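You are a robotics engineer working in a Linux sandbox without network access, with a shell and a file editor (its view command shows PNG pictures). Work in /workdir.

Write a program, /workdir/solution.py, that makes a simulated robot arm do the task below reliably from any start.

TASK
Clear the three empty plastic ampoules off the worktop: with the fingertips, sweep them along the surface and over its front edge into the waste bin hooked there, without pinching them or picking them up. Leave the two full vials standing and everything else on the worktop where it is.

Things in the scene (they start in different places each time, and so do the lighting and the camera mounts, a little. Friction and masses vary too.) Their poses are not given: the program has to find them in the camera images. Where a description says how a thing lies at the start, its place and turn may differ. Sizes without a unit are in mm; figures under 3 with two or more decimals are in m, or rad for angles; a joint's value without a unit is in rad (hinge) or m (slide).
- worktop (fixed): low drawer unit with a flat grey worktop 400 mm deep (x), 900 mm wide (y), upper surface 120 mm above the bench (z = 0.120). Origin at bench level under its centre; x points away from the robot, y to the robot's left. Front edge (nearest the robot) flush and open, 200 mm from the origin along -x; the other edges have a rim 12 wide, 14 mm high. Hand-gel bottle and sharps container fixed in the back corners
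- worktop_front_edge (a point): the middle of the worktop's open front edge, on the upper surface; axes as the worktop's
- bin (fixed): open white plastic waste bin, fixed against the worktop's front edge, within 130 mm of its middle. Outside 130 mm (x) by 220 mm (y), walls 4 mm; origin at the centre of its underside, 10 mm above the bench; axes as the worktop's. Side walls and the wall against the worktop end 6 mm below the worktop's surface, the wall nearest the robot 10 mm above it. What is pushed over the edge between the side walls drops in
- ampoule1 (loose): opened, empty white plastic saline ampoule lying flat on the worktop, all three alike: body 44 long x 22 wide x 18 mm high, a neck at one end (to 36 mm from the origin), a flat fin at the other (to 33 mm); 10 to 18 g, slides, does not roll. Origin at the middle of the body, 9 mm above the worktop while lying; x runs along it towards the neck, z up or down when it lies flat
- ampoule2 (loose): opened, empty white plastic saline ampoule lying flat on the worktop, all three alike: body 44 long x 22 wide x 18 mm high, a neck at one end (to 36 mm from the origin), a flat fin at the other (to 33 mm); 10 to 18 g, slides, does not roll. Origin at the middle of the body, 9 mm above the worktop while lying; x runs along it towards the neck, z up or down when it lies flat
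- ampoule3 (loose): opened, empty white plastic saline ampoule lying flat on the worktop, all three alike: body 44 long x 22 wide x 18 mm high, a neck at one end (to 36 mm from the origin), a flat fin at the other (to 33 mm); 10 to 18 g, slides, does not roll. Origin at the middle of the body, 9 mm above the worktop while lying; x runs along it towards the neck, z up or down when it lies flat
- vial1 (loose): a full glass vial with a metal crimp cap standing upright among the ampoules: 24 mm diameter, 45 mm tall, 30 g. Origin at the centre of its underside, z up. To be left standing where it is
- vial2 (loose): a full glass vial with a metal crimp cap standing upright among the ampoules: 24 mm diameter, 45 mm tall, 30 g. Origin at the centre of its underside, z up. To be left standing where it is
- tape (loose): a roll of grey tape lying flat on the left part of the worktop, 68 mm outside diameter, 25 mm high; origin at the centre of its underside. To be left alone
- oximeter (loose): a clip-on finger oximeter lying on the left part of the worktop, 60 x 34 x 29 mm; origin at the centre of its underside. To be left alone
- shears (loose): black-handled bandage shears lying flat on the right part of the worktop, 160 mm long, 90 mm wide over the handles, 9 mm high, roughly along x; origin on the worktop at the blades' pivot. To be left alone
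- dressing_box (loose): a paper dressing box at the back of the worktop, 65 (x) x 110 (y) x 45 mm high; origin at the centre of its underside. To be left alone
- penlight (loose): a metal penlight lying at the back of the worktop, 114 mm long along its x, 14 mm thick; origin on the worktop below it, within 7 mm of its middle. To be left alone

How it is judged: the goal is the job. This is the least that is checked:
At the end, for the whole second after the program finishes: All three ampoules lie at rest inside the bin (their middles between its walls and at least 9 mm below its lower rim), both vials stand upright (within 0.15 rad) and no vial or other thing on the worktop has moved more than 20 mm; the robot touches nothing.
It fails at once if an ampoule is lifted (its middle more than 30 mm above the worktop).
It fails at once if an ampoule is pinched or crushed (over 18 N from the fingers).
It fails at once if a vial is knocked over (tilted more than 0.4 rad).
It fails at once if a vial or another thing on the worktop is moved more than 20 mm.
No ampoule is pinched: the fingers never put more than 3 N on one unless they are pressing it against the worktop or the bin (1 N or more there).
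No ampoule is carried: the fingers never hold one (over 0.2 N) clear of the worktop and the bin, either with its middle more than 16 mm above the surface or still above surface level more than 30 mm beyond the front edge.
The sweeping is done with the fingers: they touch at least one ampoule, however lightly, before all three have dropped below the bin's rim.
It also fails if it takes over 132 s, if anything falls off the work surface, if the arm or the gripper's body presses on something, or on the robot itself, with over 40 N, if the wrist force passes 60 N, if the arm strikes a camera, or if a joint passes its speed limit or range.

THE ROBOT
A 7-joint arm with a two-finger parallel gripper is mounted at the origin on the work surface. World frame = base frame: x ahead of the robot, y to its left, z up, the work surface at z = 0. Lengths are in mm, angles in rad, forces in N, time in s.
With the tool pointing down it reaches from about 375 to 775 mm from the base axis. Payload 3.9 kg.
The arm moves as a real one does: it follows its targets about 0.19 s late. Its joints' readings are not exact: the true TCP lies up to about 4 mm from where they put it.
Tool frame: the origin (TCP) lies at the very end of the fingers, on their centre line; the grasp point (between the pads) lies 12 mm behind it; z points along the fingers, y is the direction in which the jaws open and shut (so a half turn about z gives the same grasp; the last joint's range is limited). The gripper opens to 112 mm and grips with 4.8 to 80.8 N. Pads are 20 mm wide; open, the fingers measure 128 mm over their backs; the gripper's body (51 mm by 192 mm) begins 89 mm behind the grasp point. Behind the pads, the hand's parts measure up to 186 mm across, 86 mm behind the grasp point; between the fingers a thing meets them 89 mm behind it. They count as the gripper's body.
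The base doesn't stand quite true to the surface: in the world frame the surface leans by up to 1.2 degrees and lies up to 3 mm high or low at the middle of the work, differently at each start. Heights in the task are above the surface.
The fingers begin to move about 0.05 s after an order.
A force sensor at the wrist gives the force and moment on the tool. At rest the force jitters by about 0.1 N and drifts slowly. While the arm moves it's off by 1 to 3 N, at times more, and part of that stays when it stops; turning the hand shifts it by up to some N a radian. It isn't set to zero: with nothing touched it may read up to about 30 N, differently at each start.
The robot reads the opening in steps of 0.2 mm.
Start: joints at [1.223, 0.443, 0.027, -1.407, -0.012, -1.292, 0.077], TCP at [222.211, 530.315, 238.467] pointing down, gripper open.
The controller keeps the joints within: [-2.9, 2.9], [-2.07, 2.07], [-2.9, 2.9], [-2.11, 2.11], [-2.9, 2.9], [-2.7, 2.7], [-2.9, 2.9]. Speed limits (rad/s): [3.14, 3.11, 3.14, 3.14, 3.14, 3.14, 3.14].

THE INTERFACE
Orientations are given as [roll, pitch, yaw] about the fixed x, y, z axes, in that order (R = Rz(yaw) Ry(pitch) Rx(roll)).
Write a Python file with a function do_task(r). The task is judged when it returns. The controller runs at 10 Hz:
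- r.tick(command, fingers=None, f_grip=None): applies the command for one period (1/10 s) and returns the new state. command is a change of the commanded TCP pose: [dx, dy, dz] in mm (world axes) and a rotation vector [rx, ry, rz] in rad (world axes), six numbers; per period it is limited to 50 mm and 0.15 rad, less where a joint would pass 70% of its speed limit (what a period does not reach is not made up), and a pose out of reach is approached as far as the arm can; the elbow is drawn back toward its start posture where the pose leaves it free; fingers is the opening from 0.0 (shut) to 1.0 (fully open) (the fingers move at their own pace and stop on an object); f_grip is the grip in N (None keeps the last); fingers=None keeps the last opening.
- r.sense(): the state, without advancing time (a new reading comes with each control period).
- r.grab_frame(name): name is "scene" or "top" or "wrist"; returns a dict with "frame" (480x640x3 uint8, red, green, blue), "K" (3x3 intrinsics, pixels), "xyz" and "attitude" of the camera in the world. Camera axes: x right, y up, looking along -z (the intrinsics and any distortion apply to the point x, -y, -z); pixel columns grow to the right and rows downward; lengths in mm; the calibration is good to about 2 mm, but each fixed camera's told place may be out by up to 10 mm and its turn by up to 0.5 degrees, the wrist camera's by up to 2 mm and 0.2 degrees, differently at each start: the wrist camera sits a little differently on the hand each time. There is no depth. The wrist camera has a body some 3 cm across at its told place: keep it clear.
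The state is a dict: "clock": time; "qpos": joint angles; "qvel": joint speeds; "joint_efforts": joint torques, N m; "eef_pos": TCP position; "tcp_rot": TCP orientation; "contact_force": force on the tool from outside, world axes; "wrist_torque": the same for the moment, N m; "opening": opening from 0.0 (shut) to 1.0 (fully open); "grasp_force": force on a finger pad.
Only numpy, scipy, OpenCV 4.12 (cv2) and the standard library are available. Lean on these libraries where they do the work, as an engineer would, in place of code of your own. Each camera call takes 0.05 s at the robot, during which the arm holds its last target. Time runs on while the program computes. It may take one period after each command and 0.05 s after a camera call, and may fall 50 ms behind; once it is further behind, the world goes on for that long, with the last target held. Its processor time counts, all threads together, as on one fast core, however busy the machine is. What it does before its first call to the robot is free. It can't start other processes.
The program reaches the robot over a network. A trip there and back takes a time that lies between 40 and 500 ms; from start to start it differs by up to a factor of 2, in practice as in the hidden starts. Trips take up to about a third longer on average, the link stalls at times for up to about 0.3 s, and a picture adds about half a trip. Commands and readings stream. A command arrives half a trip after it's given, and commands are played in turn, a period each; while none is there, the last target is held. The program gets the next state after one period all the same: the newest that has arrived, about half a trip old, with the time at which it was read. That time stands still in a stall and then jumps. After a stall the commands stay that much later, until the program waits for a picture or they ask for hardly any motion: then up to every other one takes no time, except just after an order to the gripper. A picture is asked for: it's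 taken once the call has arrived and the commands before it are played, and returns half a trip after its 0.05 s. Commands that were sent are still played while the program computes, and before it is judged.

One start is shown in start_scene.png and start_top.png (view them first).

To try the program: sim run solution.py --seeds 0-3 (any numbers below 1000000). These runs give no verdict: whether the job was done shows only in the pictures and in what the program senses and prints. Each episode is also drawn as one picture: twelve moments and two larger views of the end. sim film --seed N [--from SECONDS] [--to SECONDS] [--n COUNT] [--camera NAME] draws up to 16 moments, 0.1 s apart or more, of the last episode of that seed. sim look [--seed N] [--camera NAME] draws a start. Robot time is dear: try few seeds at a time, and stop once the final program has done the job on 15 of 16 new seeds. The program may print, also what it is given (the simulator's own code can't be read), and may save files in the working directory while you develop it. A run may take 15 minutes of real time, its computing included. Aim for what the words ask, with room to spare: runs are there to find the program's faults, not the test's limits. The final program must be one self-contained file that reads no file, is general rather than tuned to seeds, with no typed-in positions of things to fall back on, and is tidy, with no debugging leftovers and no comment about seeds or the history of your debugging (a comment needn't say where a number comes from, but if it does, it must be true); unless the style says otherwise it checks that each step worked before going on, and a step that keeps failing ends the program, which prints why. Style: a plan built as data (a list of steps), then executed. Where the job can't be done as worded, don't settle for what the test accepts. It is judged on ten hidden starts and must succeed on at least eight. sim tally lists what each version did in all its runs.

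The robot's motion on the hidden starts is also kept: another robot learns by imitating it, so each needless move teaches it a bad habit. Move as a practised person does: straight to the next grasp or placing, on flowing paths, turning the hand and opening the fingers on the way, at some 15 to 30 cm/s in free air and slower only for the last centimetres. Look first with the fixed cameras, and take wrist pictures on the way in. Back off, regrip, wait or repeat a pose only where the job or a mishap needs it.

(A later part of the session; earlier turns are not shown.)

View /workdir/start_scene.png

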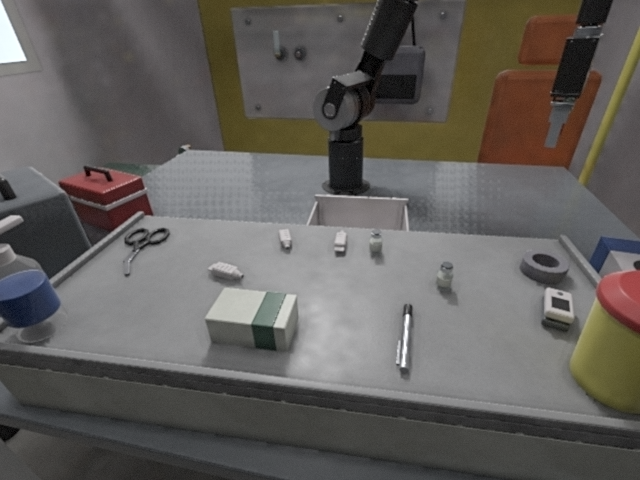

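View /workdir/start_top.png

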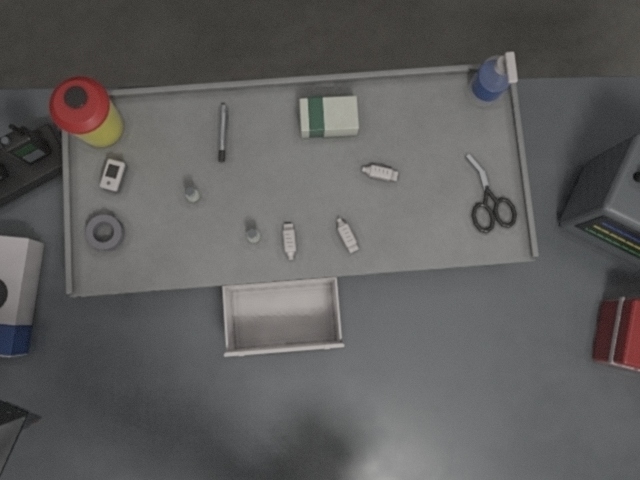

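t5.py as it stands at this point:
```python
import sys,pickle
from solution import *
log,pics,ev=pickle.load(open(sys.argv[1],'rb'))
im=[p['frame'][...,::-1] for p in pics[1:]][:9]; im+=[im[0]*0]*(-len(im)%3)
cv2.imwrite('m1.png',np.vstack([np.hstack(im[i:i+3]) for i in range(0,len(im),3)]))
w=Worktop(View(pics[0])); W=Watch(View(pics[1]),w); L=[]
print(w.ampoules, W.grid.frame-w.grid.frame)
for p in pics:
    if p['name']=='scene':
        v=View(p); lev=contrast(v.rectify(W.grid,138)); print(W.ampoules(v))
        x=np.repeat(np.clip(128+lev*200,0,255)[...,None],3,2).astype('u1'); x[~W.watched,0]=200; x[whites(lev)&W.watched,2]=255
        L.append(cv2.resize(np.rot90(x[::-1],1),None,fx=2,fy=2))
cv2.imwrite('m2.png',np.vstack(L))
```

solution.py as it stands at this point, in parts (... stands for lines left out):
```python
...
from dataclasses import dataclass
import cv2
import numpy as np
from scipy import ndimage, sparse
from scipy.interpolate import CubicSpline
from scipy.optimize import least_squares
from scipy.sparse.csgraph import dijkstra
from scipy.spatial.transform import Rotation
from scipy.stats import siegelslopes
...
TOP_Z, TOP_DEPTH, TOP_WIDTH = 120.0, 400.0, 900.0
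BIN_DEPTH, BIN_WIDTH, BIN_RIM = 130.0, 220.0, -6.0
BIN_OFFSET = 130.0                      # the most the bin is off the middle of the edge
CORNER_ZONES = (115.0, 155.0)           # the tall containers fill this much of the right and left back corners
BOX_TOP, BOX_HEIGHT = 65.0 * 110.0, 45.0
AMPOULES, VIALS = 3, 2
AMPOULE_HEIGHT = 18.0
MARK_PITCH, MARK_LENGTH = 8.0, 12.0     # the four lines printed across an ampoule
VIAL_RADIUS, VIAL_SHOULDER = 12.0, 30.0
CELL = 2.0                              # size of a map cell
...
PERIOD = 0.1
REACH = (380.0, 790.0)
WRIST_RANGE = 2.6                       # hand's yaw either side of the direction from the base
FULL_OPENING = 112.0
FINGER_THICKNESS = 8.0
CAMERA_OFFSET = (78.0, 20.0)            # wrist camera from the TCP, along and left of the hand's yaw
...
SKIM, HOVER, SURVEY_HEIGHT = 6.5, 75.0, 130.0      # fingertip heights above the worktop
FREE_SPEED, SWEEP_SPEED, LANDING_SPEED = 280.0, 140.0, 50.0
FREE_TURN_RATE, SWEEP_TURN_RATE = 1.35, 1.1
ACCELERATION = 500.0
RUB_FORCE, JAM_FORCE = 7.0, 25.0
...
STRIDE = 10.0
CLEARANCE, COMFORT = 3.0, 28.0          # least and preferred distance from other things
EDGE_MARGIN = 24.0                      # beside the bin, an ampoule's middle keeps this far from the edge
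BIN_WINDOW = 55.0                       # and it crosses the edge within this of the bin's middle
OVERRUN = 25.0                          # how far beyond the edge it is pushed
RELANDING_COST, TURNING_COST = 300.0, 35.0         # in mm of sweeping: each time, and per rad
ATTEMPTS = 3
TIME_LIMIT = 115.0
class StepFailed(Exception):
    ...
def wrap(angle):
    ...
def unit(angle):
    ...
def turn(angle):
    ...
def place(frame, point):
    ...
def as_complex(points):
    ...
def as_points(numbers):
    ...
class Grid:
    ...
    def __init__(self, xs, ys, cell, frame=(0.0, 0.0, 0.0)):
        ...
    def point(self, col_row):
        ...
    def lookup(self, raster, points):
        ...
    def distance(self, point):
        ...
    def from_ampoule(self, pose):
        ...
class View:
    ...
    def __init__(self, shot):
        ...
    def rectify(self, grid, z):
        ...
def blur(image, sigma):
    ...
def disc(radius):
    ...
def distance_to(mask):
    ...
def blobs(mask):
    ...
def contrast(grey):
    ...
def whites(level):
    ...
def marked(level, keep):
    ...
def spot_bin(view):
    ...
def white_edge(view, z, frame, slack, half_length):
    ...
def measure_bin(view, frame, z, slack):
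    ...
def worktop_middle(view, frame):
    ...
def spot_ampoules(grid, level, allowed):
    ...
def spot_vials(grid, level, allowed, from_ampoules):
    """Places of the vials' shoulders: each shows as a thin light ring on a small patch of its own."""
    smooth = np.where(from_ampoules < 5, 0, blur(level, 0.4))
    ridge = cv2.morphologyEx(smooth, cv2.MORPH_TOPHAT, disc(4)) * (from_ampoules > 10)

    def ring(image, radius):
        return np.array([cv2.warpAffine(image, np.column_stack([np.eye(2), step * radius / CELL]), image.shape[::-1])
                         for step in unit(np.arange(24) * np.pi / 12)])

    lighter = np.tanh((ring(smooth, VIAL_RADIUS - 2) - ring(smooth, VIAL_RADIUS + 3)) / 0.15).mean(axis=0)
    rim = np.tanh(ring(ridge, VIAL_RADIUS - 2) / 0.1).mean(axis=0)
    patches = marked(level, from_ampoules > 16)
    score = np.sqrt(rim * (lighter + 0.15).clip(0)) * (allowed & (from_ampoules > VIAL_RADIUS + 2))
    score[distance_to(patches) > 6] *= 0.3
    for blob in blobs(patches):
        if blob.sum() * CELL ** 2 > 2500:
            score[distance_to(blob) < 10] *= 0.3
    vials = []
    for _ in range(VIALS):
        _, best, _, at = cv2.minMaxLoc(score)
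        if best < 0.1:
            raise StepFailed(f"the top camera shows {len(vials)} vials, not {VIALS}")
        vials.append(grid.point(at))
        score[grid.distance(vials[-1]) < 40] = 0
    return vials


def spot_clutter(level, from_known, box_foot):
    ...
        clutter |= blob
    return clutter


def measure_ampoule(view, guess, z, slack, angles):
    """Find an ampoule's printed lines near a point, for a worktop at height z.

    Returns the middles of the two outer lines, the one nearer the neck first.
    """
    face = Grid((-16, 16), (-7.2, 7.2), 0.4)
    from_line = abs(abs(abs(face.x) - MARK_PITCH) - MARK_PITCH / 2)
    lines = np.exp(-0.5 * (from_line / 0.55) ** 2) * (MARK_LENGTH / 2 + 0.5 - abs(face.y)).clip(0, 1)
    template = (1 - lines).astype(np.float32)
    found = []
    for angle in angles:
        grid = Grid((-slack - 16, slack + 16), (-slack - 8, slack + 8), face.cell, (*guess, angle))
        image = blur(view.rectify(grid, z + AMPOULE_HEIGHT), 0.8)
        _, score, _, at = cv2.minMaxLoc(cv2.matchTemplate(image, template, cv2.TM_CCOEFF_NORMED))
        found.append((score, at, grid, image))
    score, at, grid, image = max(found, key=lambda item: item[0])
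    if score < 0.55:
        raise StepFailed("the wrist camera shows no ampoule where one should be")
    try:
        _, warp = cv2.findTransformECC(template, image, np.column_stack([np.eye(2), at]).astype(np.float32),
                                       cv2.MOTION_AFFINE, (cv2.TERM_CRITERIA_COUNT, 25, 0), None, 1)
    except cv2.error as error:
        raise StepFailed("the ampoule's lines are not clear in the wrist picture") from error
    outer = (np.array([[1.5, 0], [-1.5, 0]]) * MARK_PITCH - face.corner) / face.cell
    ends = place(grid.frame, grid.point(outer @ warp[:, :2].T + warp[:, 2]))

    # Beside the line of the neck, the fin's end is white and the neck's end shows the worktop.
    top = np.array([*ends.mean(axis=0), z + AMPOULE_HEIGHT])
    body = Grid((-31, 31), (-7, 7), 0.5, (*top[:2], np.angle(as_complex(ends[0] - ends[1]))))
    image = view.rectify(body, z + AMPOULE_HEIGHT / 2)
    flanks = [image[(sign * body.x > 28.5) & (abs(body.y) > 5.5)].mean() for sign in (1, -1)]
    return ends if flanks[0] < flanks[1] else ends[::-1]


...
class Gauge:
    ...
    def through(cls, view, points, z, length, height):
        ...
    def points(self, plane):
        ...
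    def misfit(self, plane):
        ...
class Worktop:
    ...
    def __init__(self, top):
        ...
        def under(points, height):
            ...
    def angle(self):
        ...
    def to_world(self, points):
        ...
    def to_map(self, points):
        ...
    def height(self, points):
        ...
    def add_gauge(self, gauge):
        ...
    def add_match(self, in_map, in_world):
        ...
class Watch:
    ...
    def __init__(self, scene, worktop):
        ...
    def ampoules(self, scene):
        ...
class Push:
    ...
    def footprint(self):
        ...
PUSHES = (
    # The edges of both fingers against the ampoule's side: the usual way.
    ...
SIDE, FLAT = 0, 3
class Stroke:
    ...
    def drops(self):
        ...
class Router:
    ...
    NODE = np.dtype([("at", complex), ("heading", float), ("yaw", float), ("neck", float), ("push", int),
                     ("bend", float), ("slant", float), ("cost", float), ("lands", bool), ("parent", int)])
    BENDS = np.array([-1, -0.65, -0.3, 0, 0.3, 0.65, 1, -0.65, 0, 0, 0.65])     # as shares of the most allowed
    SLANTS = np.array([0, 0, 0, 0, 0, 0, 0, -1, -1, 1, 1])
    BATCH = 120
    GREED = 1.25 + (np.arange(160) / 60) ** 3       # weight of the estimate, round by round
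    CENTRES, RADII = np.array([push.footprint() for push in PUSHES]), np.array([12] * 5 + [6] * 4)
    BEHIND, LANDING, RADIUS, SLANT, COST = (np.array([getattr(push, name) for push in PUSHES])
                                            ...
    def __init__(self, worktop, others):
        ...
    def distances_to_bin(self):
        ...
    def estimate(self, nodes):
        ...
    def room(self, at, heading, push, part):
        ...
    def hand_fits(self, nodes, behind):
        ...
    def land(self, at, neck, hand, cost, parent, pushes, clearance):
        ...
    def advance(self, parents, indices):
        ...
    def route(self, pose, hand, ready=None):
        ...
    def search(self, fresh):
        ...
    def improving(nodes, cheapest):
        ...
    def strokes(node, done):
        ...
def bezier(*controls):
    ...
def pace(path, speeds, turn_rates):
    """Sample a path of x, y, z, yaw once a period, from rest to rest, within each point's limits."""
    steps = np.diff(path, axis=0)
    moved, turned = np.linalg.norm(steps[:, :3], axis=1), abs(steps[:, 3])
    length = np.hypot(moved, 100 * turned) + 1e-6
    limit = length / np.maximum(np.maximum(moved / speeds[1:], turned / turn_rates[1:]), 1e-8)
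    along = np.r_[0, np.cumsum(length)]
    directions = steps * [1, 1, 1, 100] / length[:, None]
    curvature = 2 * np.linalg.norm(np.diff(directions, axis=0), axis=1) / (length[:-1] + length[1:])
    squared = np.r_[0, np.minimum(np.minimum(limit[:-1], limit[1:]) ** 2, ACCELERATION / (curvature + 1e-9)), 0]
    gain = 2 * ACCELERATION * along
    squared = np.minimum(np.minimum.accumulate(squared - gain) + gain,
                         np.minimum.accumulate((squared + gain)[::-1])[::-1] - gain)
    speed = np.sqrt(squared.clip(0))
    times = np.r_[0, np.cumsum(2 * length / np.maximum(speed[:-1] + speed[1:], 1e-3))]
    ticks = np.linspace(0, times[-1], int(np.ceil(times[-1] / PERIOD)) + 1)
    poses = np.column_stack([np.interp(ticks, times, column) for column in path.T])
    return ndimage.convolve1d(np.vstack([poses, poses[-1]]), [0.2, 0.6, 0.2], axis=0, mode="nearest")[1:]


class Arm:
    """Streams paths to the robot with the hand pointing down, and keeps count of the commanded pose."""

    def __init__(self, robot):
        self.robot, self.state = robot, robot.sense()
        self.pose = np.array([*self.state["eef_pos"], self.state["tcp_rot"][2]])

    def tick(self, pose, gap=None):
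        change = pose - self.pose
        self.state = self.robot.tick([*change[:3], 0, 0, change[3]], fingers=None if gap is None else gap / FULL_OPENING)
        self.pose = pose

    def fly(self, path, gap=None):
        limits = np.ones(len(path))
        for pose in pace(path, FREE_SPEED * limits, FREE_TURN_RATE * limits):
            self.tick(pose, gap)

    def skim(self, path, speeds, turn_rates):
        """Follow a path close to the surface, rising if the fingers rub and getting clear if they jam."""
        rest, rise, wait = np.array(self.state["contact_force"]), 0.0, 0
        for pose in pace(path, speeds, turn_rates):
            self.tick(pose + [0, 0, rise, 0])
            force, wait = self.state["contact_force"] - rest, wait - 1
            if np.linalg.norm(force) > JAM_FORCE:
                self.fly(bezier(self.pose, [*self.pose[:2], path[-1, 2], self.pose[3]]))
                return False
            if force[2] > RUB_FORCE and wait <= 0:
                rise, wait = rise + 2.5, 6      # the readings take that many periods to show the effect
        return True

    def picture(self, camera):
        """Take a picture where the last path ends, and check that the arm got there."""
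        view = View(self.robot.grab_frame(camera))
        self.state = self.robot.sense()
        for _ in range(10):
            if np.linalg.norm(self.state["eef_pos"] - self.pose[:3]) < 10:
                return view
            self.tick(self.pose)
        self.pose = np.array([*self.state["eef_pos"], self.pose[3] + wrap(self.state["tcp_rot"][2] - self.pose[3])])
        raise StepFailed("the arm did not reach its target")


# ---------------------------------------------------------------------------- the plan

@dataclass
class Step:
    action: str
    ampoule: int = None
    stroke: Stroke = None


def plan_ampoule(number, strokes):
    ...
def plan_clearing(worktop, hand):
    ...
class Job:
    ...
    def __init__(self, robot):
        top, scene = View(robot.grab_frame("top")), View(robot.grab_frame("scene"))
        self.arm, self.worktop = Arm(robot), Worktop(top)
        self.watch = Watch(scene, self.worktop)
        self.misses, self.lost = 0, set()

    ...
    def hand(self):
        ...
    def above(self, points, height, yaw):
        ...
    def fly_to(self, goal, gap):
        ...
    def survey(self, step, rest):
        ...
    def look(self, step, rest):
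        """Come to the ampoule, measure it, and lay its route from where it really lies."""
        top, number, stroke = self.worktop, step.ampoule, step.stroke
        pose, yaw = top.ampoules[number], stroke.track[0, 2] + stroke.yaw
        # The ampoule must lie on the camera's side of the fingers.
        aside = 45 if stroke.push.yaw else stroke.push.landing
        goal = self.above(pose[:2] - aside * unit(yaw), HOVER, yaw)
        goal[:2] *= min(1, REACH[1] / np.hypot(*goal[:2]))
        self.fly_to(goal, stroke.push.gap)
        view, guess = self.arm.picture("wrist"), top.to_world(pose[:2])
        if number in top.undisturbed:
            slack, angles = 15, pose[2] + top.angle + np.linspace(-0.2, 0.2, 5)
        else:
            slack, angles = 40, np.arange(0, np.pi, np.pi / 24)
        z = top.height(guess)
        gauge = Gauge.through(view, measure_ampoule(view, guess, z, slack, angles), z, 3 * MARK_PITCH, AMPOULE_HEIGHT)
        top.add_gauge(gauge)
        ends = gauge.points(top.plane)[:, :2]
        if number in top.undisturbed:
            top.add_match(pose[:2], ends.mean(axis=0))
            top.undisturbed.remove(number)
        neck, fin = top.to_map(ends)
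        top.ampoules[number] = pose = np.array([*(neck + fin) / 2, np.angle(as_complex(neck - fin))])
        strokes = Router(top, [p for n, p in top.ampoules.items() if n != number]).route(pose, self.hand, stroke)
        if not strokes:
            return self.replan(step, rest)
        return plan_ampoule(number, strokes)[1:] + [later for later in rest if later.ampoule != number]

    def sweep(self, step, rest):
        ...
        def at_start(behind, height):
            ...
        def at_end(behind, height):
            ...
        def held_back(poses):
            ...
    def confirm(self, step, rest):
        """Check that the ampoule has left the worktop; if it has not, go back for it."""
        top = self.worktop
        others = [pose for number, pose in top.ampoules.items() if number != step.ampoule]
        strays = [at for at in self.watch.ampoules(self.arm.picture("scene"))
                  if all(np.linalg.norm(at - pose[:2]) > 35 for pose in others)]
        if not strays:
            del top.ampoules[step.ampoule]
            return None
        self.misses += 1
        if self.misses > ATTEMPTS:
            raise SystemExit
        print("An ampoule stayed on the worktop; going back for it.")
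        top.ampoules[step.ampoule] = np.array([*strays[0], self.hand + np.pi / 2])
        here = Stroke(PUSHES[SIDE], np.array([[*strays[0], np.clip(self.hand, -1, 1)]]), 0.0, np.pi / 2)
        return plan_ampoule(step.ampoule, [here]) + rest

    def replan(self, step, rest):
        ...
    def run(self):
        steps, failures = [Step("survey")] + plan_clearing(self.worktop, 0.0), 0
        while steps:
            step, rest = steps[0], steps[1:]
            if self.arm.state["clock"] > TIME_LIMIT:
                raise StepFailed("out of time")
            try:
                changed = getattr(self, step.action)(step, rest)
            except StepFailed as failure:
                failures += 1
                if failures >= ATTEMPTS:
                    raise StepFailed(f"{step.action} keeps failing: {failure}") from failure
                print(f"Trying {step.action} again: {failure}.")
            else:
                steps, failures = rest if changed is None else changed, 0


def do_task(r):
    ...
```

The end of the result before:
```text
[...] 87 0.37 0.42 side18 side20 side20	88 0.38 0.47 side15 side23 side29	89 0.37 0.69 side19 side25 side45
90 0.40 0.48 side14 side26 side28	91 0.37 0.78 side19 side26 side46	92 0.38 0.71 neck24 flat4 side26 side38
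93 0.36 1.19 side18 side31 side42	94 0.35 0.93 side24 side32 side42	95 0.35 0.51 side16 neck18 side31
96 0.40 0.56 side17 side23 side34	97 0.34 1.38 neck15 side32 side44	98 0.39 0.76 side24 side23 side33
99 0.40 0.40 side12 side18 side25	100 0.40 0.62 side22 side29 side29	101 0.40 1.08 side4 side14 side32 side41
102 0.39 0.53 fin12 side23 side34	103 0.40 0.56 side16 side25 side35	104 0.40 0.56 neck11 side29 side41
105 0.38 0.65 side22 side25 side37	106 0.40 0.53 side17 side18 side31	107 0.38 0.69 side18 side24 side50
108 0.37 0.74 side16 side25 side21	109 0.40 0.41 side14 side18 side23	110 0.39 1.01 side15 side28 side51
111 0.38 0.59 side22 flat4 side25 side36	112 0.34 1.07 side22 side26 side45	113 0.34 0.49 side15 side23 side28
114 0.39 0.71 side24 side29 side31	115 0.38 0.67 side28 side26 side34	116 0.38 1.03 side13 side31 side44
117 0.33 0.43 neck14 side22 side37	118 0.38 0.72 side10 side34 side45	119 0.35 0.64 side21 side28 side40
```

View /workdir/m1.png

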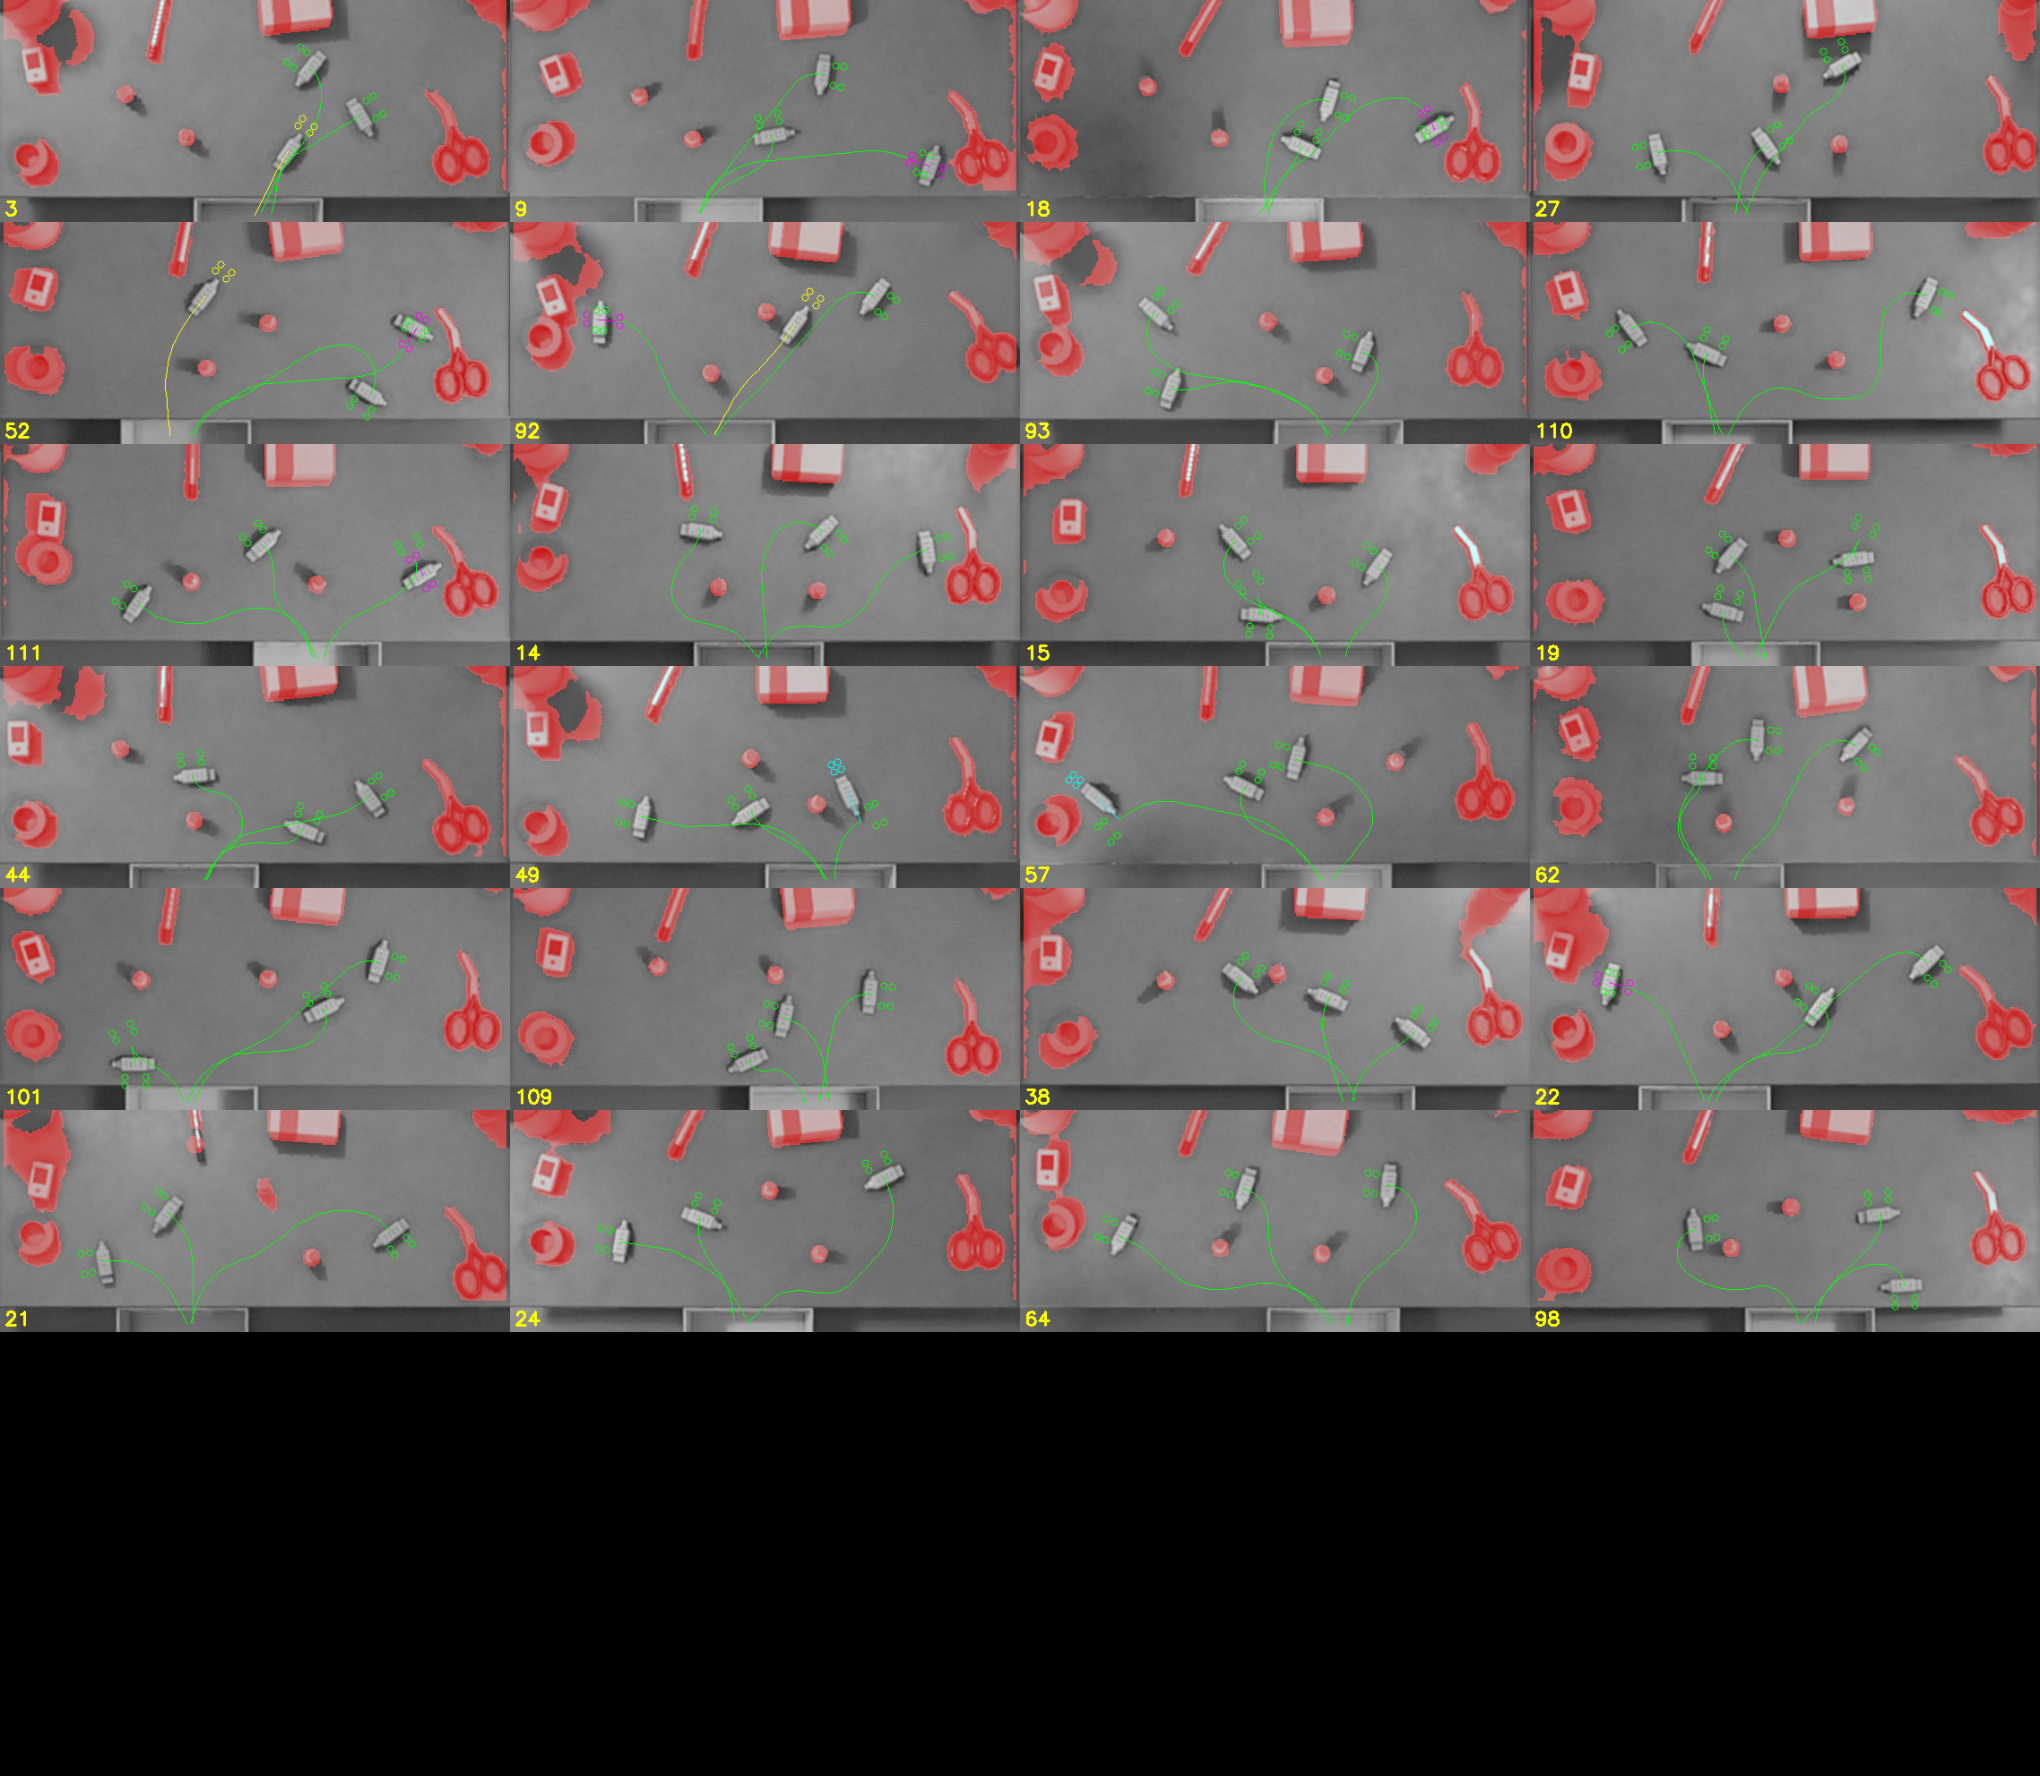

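```bash
cd /workdir; python3 - <<'E'
s=open('solution.py').read()
def rep(a,b,c=1):
    global s
    assert s.count(a)>=1,a
    s=s.replace(a,b)
rep("        if blob.sum() * CELL ** 2 > 2500:\n","        if blob.sum() * CELL ** 2 > 2500 or np.hypot(np.ptp(grid.x[blob]), np.ptp(grid.y[blob])) > 100:\n")
rep('''        if self.misses > ATTEMPTS:
            raise SystemExit
''','')
rep('''                raise StepFailed("out of time")
''','''                raise StepFailed("out of time")
            if self.misses > ATTEMPTS:
                raise StepFailed("the ampoules keep slipping from the fingers")
''')
rep('''        gauge = Gauge.through(view, measure_ampoule(view, guess, z, slack, angles), z, 3 * MARK_PITCH, AMPOULE_HEIGHT)
''','''        lines = measure_ampoule(view, guess, z, slack, angles)
        if lines is None and step.stray:
            print("The wrist camera shows no ampoule there after all.")
            del top.ampoules[number]
            return [later for later in rest if later.ampoule != number]
        if lines is None:
            raise StepFailed("the wrist camera shows no ampoule where one should be")
        gauge = Gauge.through(view, lines, z, 3 * MARK_PITCH, AMPOULE_HEIGHT)
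''')
rep('''        raise StepFailed("the wrist camera shows no ampoule where one should be")
    try:''','''        return None
    try:''')
rep("the one nearer the neck first.\n","the one nearer the neck first, or None if they are not there.\n")
rep("    stroke: Stroke = None\n","    stroke: Stroke = None\n    stray: bool = False     # the ampoule is only suspected to lie where the stroke begins\n")
rep("return plan_ampoule(step.ampoule, [here]) + rest",'return [Step("look", step.ampoule, here, stray=True)] + rest')
rep("self.misses, self.lost = 0, set()","self.misses = 0")
open('solution.py','w').write(s)
E
cat solution.py wrap.txt > dev.py; time sim run dev.py --seeds 0,9,17,49
```

```text
seed 0: ran (29.93 s, 0.39 s of it while the program computed)
  peaks (forces smoothed over 0.04 s; joint_speed as a share of its limit): {'wrist_N': 0.97, 'joint_speed': 0.35}
  printed:
    0.9 survey None misfits [0.0] lean [-0. -0.] z 126.4 match [(0.0)]
    3.9 look 2 misfits [-0.2, 0.2] lean [0.19 0.15] z 126.8 match [(1.6), (1.6)] pose [72.71 92.54 -0.57] was [72.91 94.15 -0.58]
    5.7 sweep 2 side n=14 Fz 1.1
    9.2 confirm 2 
    9.8 look 0 misfits [-0.1, 0.4, -0.3] lean [-0.09  0.42] z 126.7 match [(1.3), (2.6), (1.6)] pose [200.61 -55.41  -3.14] was [199.99 -56.91   3.12]
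    12.2 sweep 0 side n=27 Fz 1.4
    17.1 confirm 0 
    17.8 look 1 misfits [-0.0, 0.2, -0.1, -0.1] lean [-0.1   0.55] z 126.7 match [(1.8), (2.9), (2.2), (1.2)] pose [ 183.96 -354.36    1.57] was [ 183.36 -353.34    1.55]
    20.5 sweep 1 side n=46 Fz 1.0
    27.8 confirm 1 
    All three ampoules were swept over the edge at the bin.
    /workdir/logs/0112.pkl
seed 9: stopped at 13.73 s: the program stopped with an error, or used up its computing time (13.73 s, 0.28 s of it while the program computed)
  peaks (forces smoothed over 0.04 s; joint_speed as a share of its limit): {'wrist_N': 0.92, 'joint_speed': 0.33}
  printed:
    Traceback (most recent call last):
      File "/workdir/dev.py", line 937, in do_task
        try: _do(R)
             ~~~^^^
      File "/workdir/dev.py", line 905, in do_task
        Job(r).run()
        ~~~~~~~~~~^^
      File "/workdir/dev.py", line 893, in run
        changed = getattr(self, step.action)(step, rest)
      File "/workdir/dev.py", line 927, in g
        if n=='look': extra+=' pose %s was %s'%(w.ampoules[step.ampoule].round(2),(step.stroke.track[0]+[0,0,step.stroke.neck]).round(2))
                                                ~~~~~~~~~~^^^^^^^^^^^^^^
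    KeyError: 2
    0.9 survey None misfits [-0.0] lean [-0. -0.] z 123.2 match [(0.0)]
    4.2 look 2 misfits [0.1, -0.1] lean [-0.16  0.11] z 123.1 match [(0.5), (0.5)] pose [ 105.33 -126.36   -1.36] was [ 105.08 -125.89   -1.38]
    6.2 sweep 2 side n=20 Fz 1.6
    An ampoule stayed on the worktop; going back for it.
    11.0 confirm 2 
    The wrist camera shows no ampoule there after all.
    /workdir/logs/9082.pkl
seed 17: ran (27.14 s, 0.34 s of it while the program computed)
  peaks (forces smoothed over 0.04 s; joint_speed as a share of its limit): {'wrist_N': 0.95, 'joint_speed': 0.27}
  printed:
    0.8 survey None misfits [-0.0] lean [0. 0.] z 121.5 match [(0.0)]
    4.3 look 1 misfits [-0.2, 0.2] lean [ 0.17 -0.02] z 121.7 match [(1.0), (1.0)] pose [102.7 -66.7  -0.6] was [102.16 -65.88  -0.61]
    6.2 sweep 1 neck n=15 Fz 1.2
    10.1 confirm 1 
    10.6 look 2 misfits [-0.1, -0.3, 0.4] lean [0.47 0.54] z 122.3 match [(1.3), (1.6), (1.0)] pose [188.92 116.99  -0.86] was [189.91 117.13  -0.87]
    12.6 sweep 2 side n=25 Fz 0.6
    17.8 confirm 2 
    18.3 look 0 misfits [-0.1, 0.0, 0.3, -0.3] lean [0.34 0.8 ] z 122.4 match [(1.8), (1.0), (1.5), (1.2)] pose [ 117.35 -200.95    0.7 ] was [ 116.99 -199.79    0.69]
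    20.4 sweep 0 side n=27 Fz 1.6
    25.2 confirm 0 
    All three ampoules were swept over the edge at the bin.
    /workdir/logs/9535.pkl
seed 49: ran (30.9 s, 0.42 s of it while the program computed)
  peaks (forces smoothed over 0.04 s; joint_speed as a share of its limit): {'wrist_N': 1.21, 'joint_speed': 0.38}
  printed:
    0.7 survey None misfits [0.0] lean [-0.  0.] z 121.3 match [(0.0)]
    4.4 look 1 misfits [0.1, -0.1] lean [-0.16  0.  ] z 121.0 match [(0.4), (0.4)] pose [115.65 -28.04  -2.69] was [115.94 -27.82  -2.72]
    6.0 sweep 1 fin n=6 Fz 0.5
    9.1 look 1 misfits [0.3, 0.1, -0.4] lean [-0.2   0.08] z 120.9 match [(0.4), (0.4)] pose [ 73.68 -50.62  -2.7 ] was [ 70.58 -49.7    3.59]
    11.1 sweep 1 side n=13 Fz 1.5
    14.7 confirm 1 
    15.1 look 0 misfits [0.2, -0.2, -0.5, 0.5] lean [-0.09  0.75] z 121.5 match [(1.2), (0.9), (1.4)] pose [ 85.66 135.89   2.17] was [ 87.02 135.42  -4.15]
    16.9 sweep 0 side n=19 Fz 1.4
    21.2 confirm 0 
    21.5 look 2 misfits [0.2, -0.2, -0.3, 0.0, 0.3] lean [-0.13  0.94] z 121.6 match [(1.3), (1.1), (1.0), (0.6)] pose [ 7.8310e+01  3.1941e+02 -2.1000e-01] was [ 7.8850e+01  3.1958e+02 -2.2000e-01]
    23.7 sweep 2 side n=36 Fz 1.4
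    29.1 confirm 2 
    All three ampoules were swept over the edge at the bin.
    /workdir/logs/4674.pkl
seed 0 drawn, picture: /workdir/pics/film_10_0.png
seed 9 drawn, picture: /workdir/pics/film_10_9.png
seed 17 drawn, picture: /workdir/pics/film_10_17.png
seed 49 drawn, picture: /workdir/pics/film_10_49.png
4 run

real	1m59.949s
user	0m0.061s
sys	0m0.027s
```

```bash
cd /workdir; python3 t5.py logs/9082.pkl; python3 -c "
import cv2,numpy as np
cv2.imwrite('m3.png',np.vstack([cv2.imread('pics/film_10_%d.png'%s)[675:] for s in (0,17,49,9)]))"
```

View /workdir/m3.png

View /workdir/m2.png

```text
{0: array([ 210.79757885, -210.72738267,    2.99560508]), 1: array([ 5.36482191e+01, -3.94527767e+02, -3.40111374e-01]), 2: array([ 105.08133808, -125.88944944,    4.90764137])} [-8.1114992   3.76876382  0.        ]
[array([  55.00228833, -394.72311213]), array([ 208.65605096, -209.56687898]), array([ 104.35692308, -128.81846154])]
[array([  54.90710383, -395.50819672]), array([  28.19166667, -219.2       ]), array([ 208.1529052 , -209.55963303])]
```

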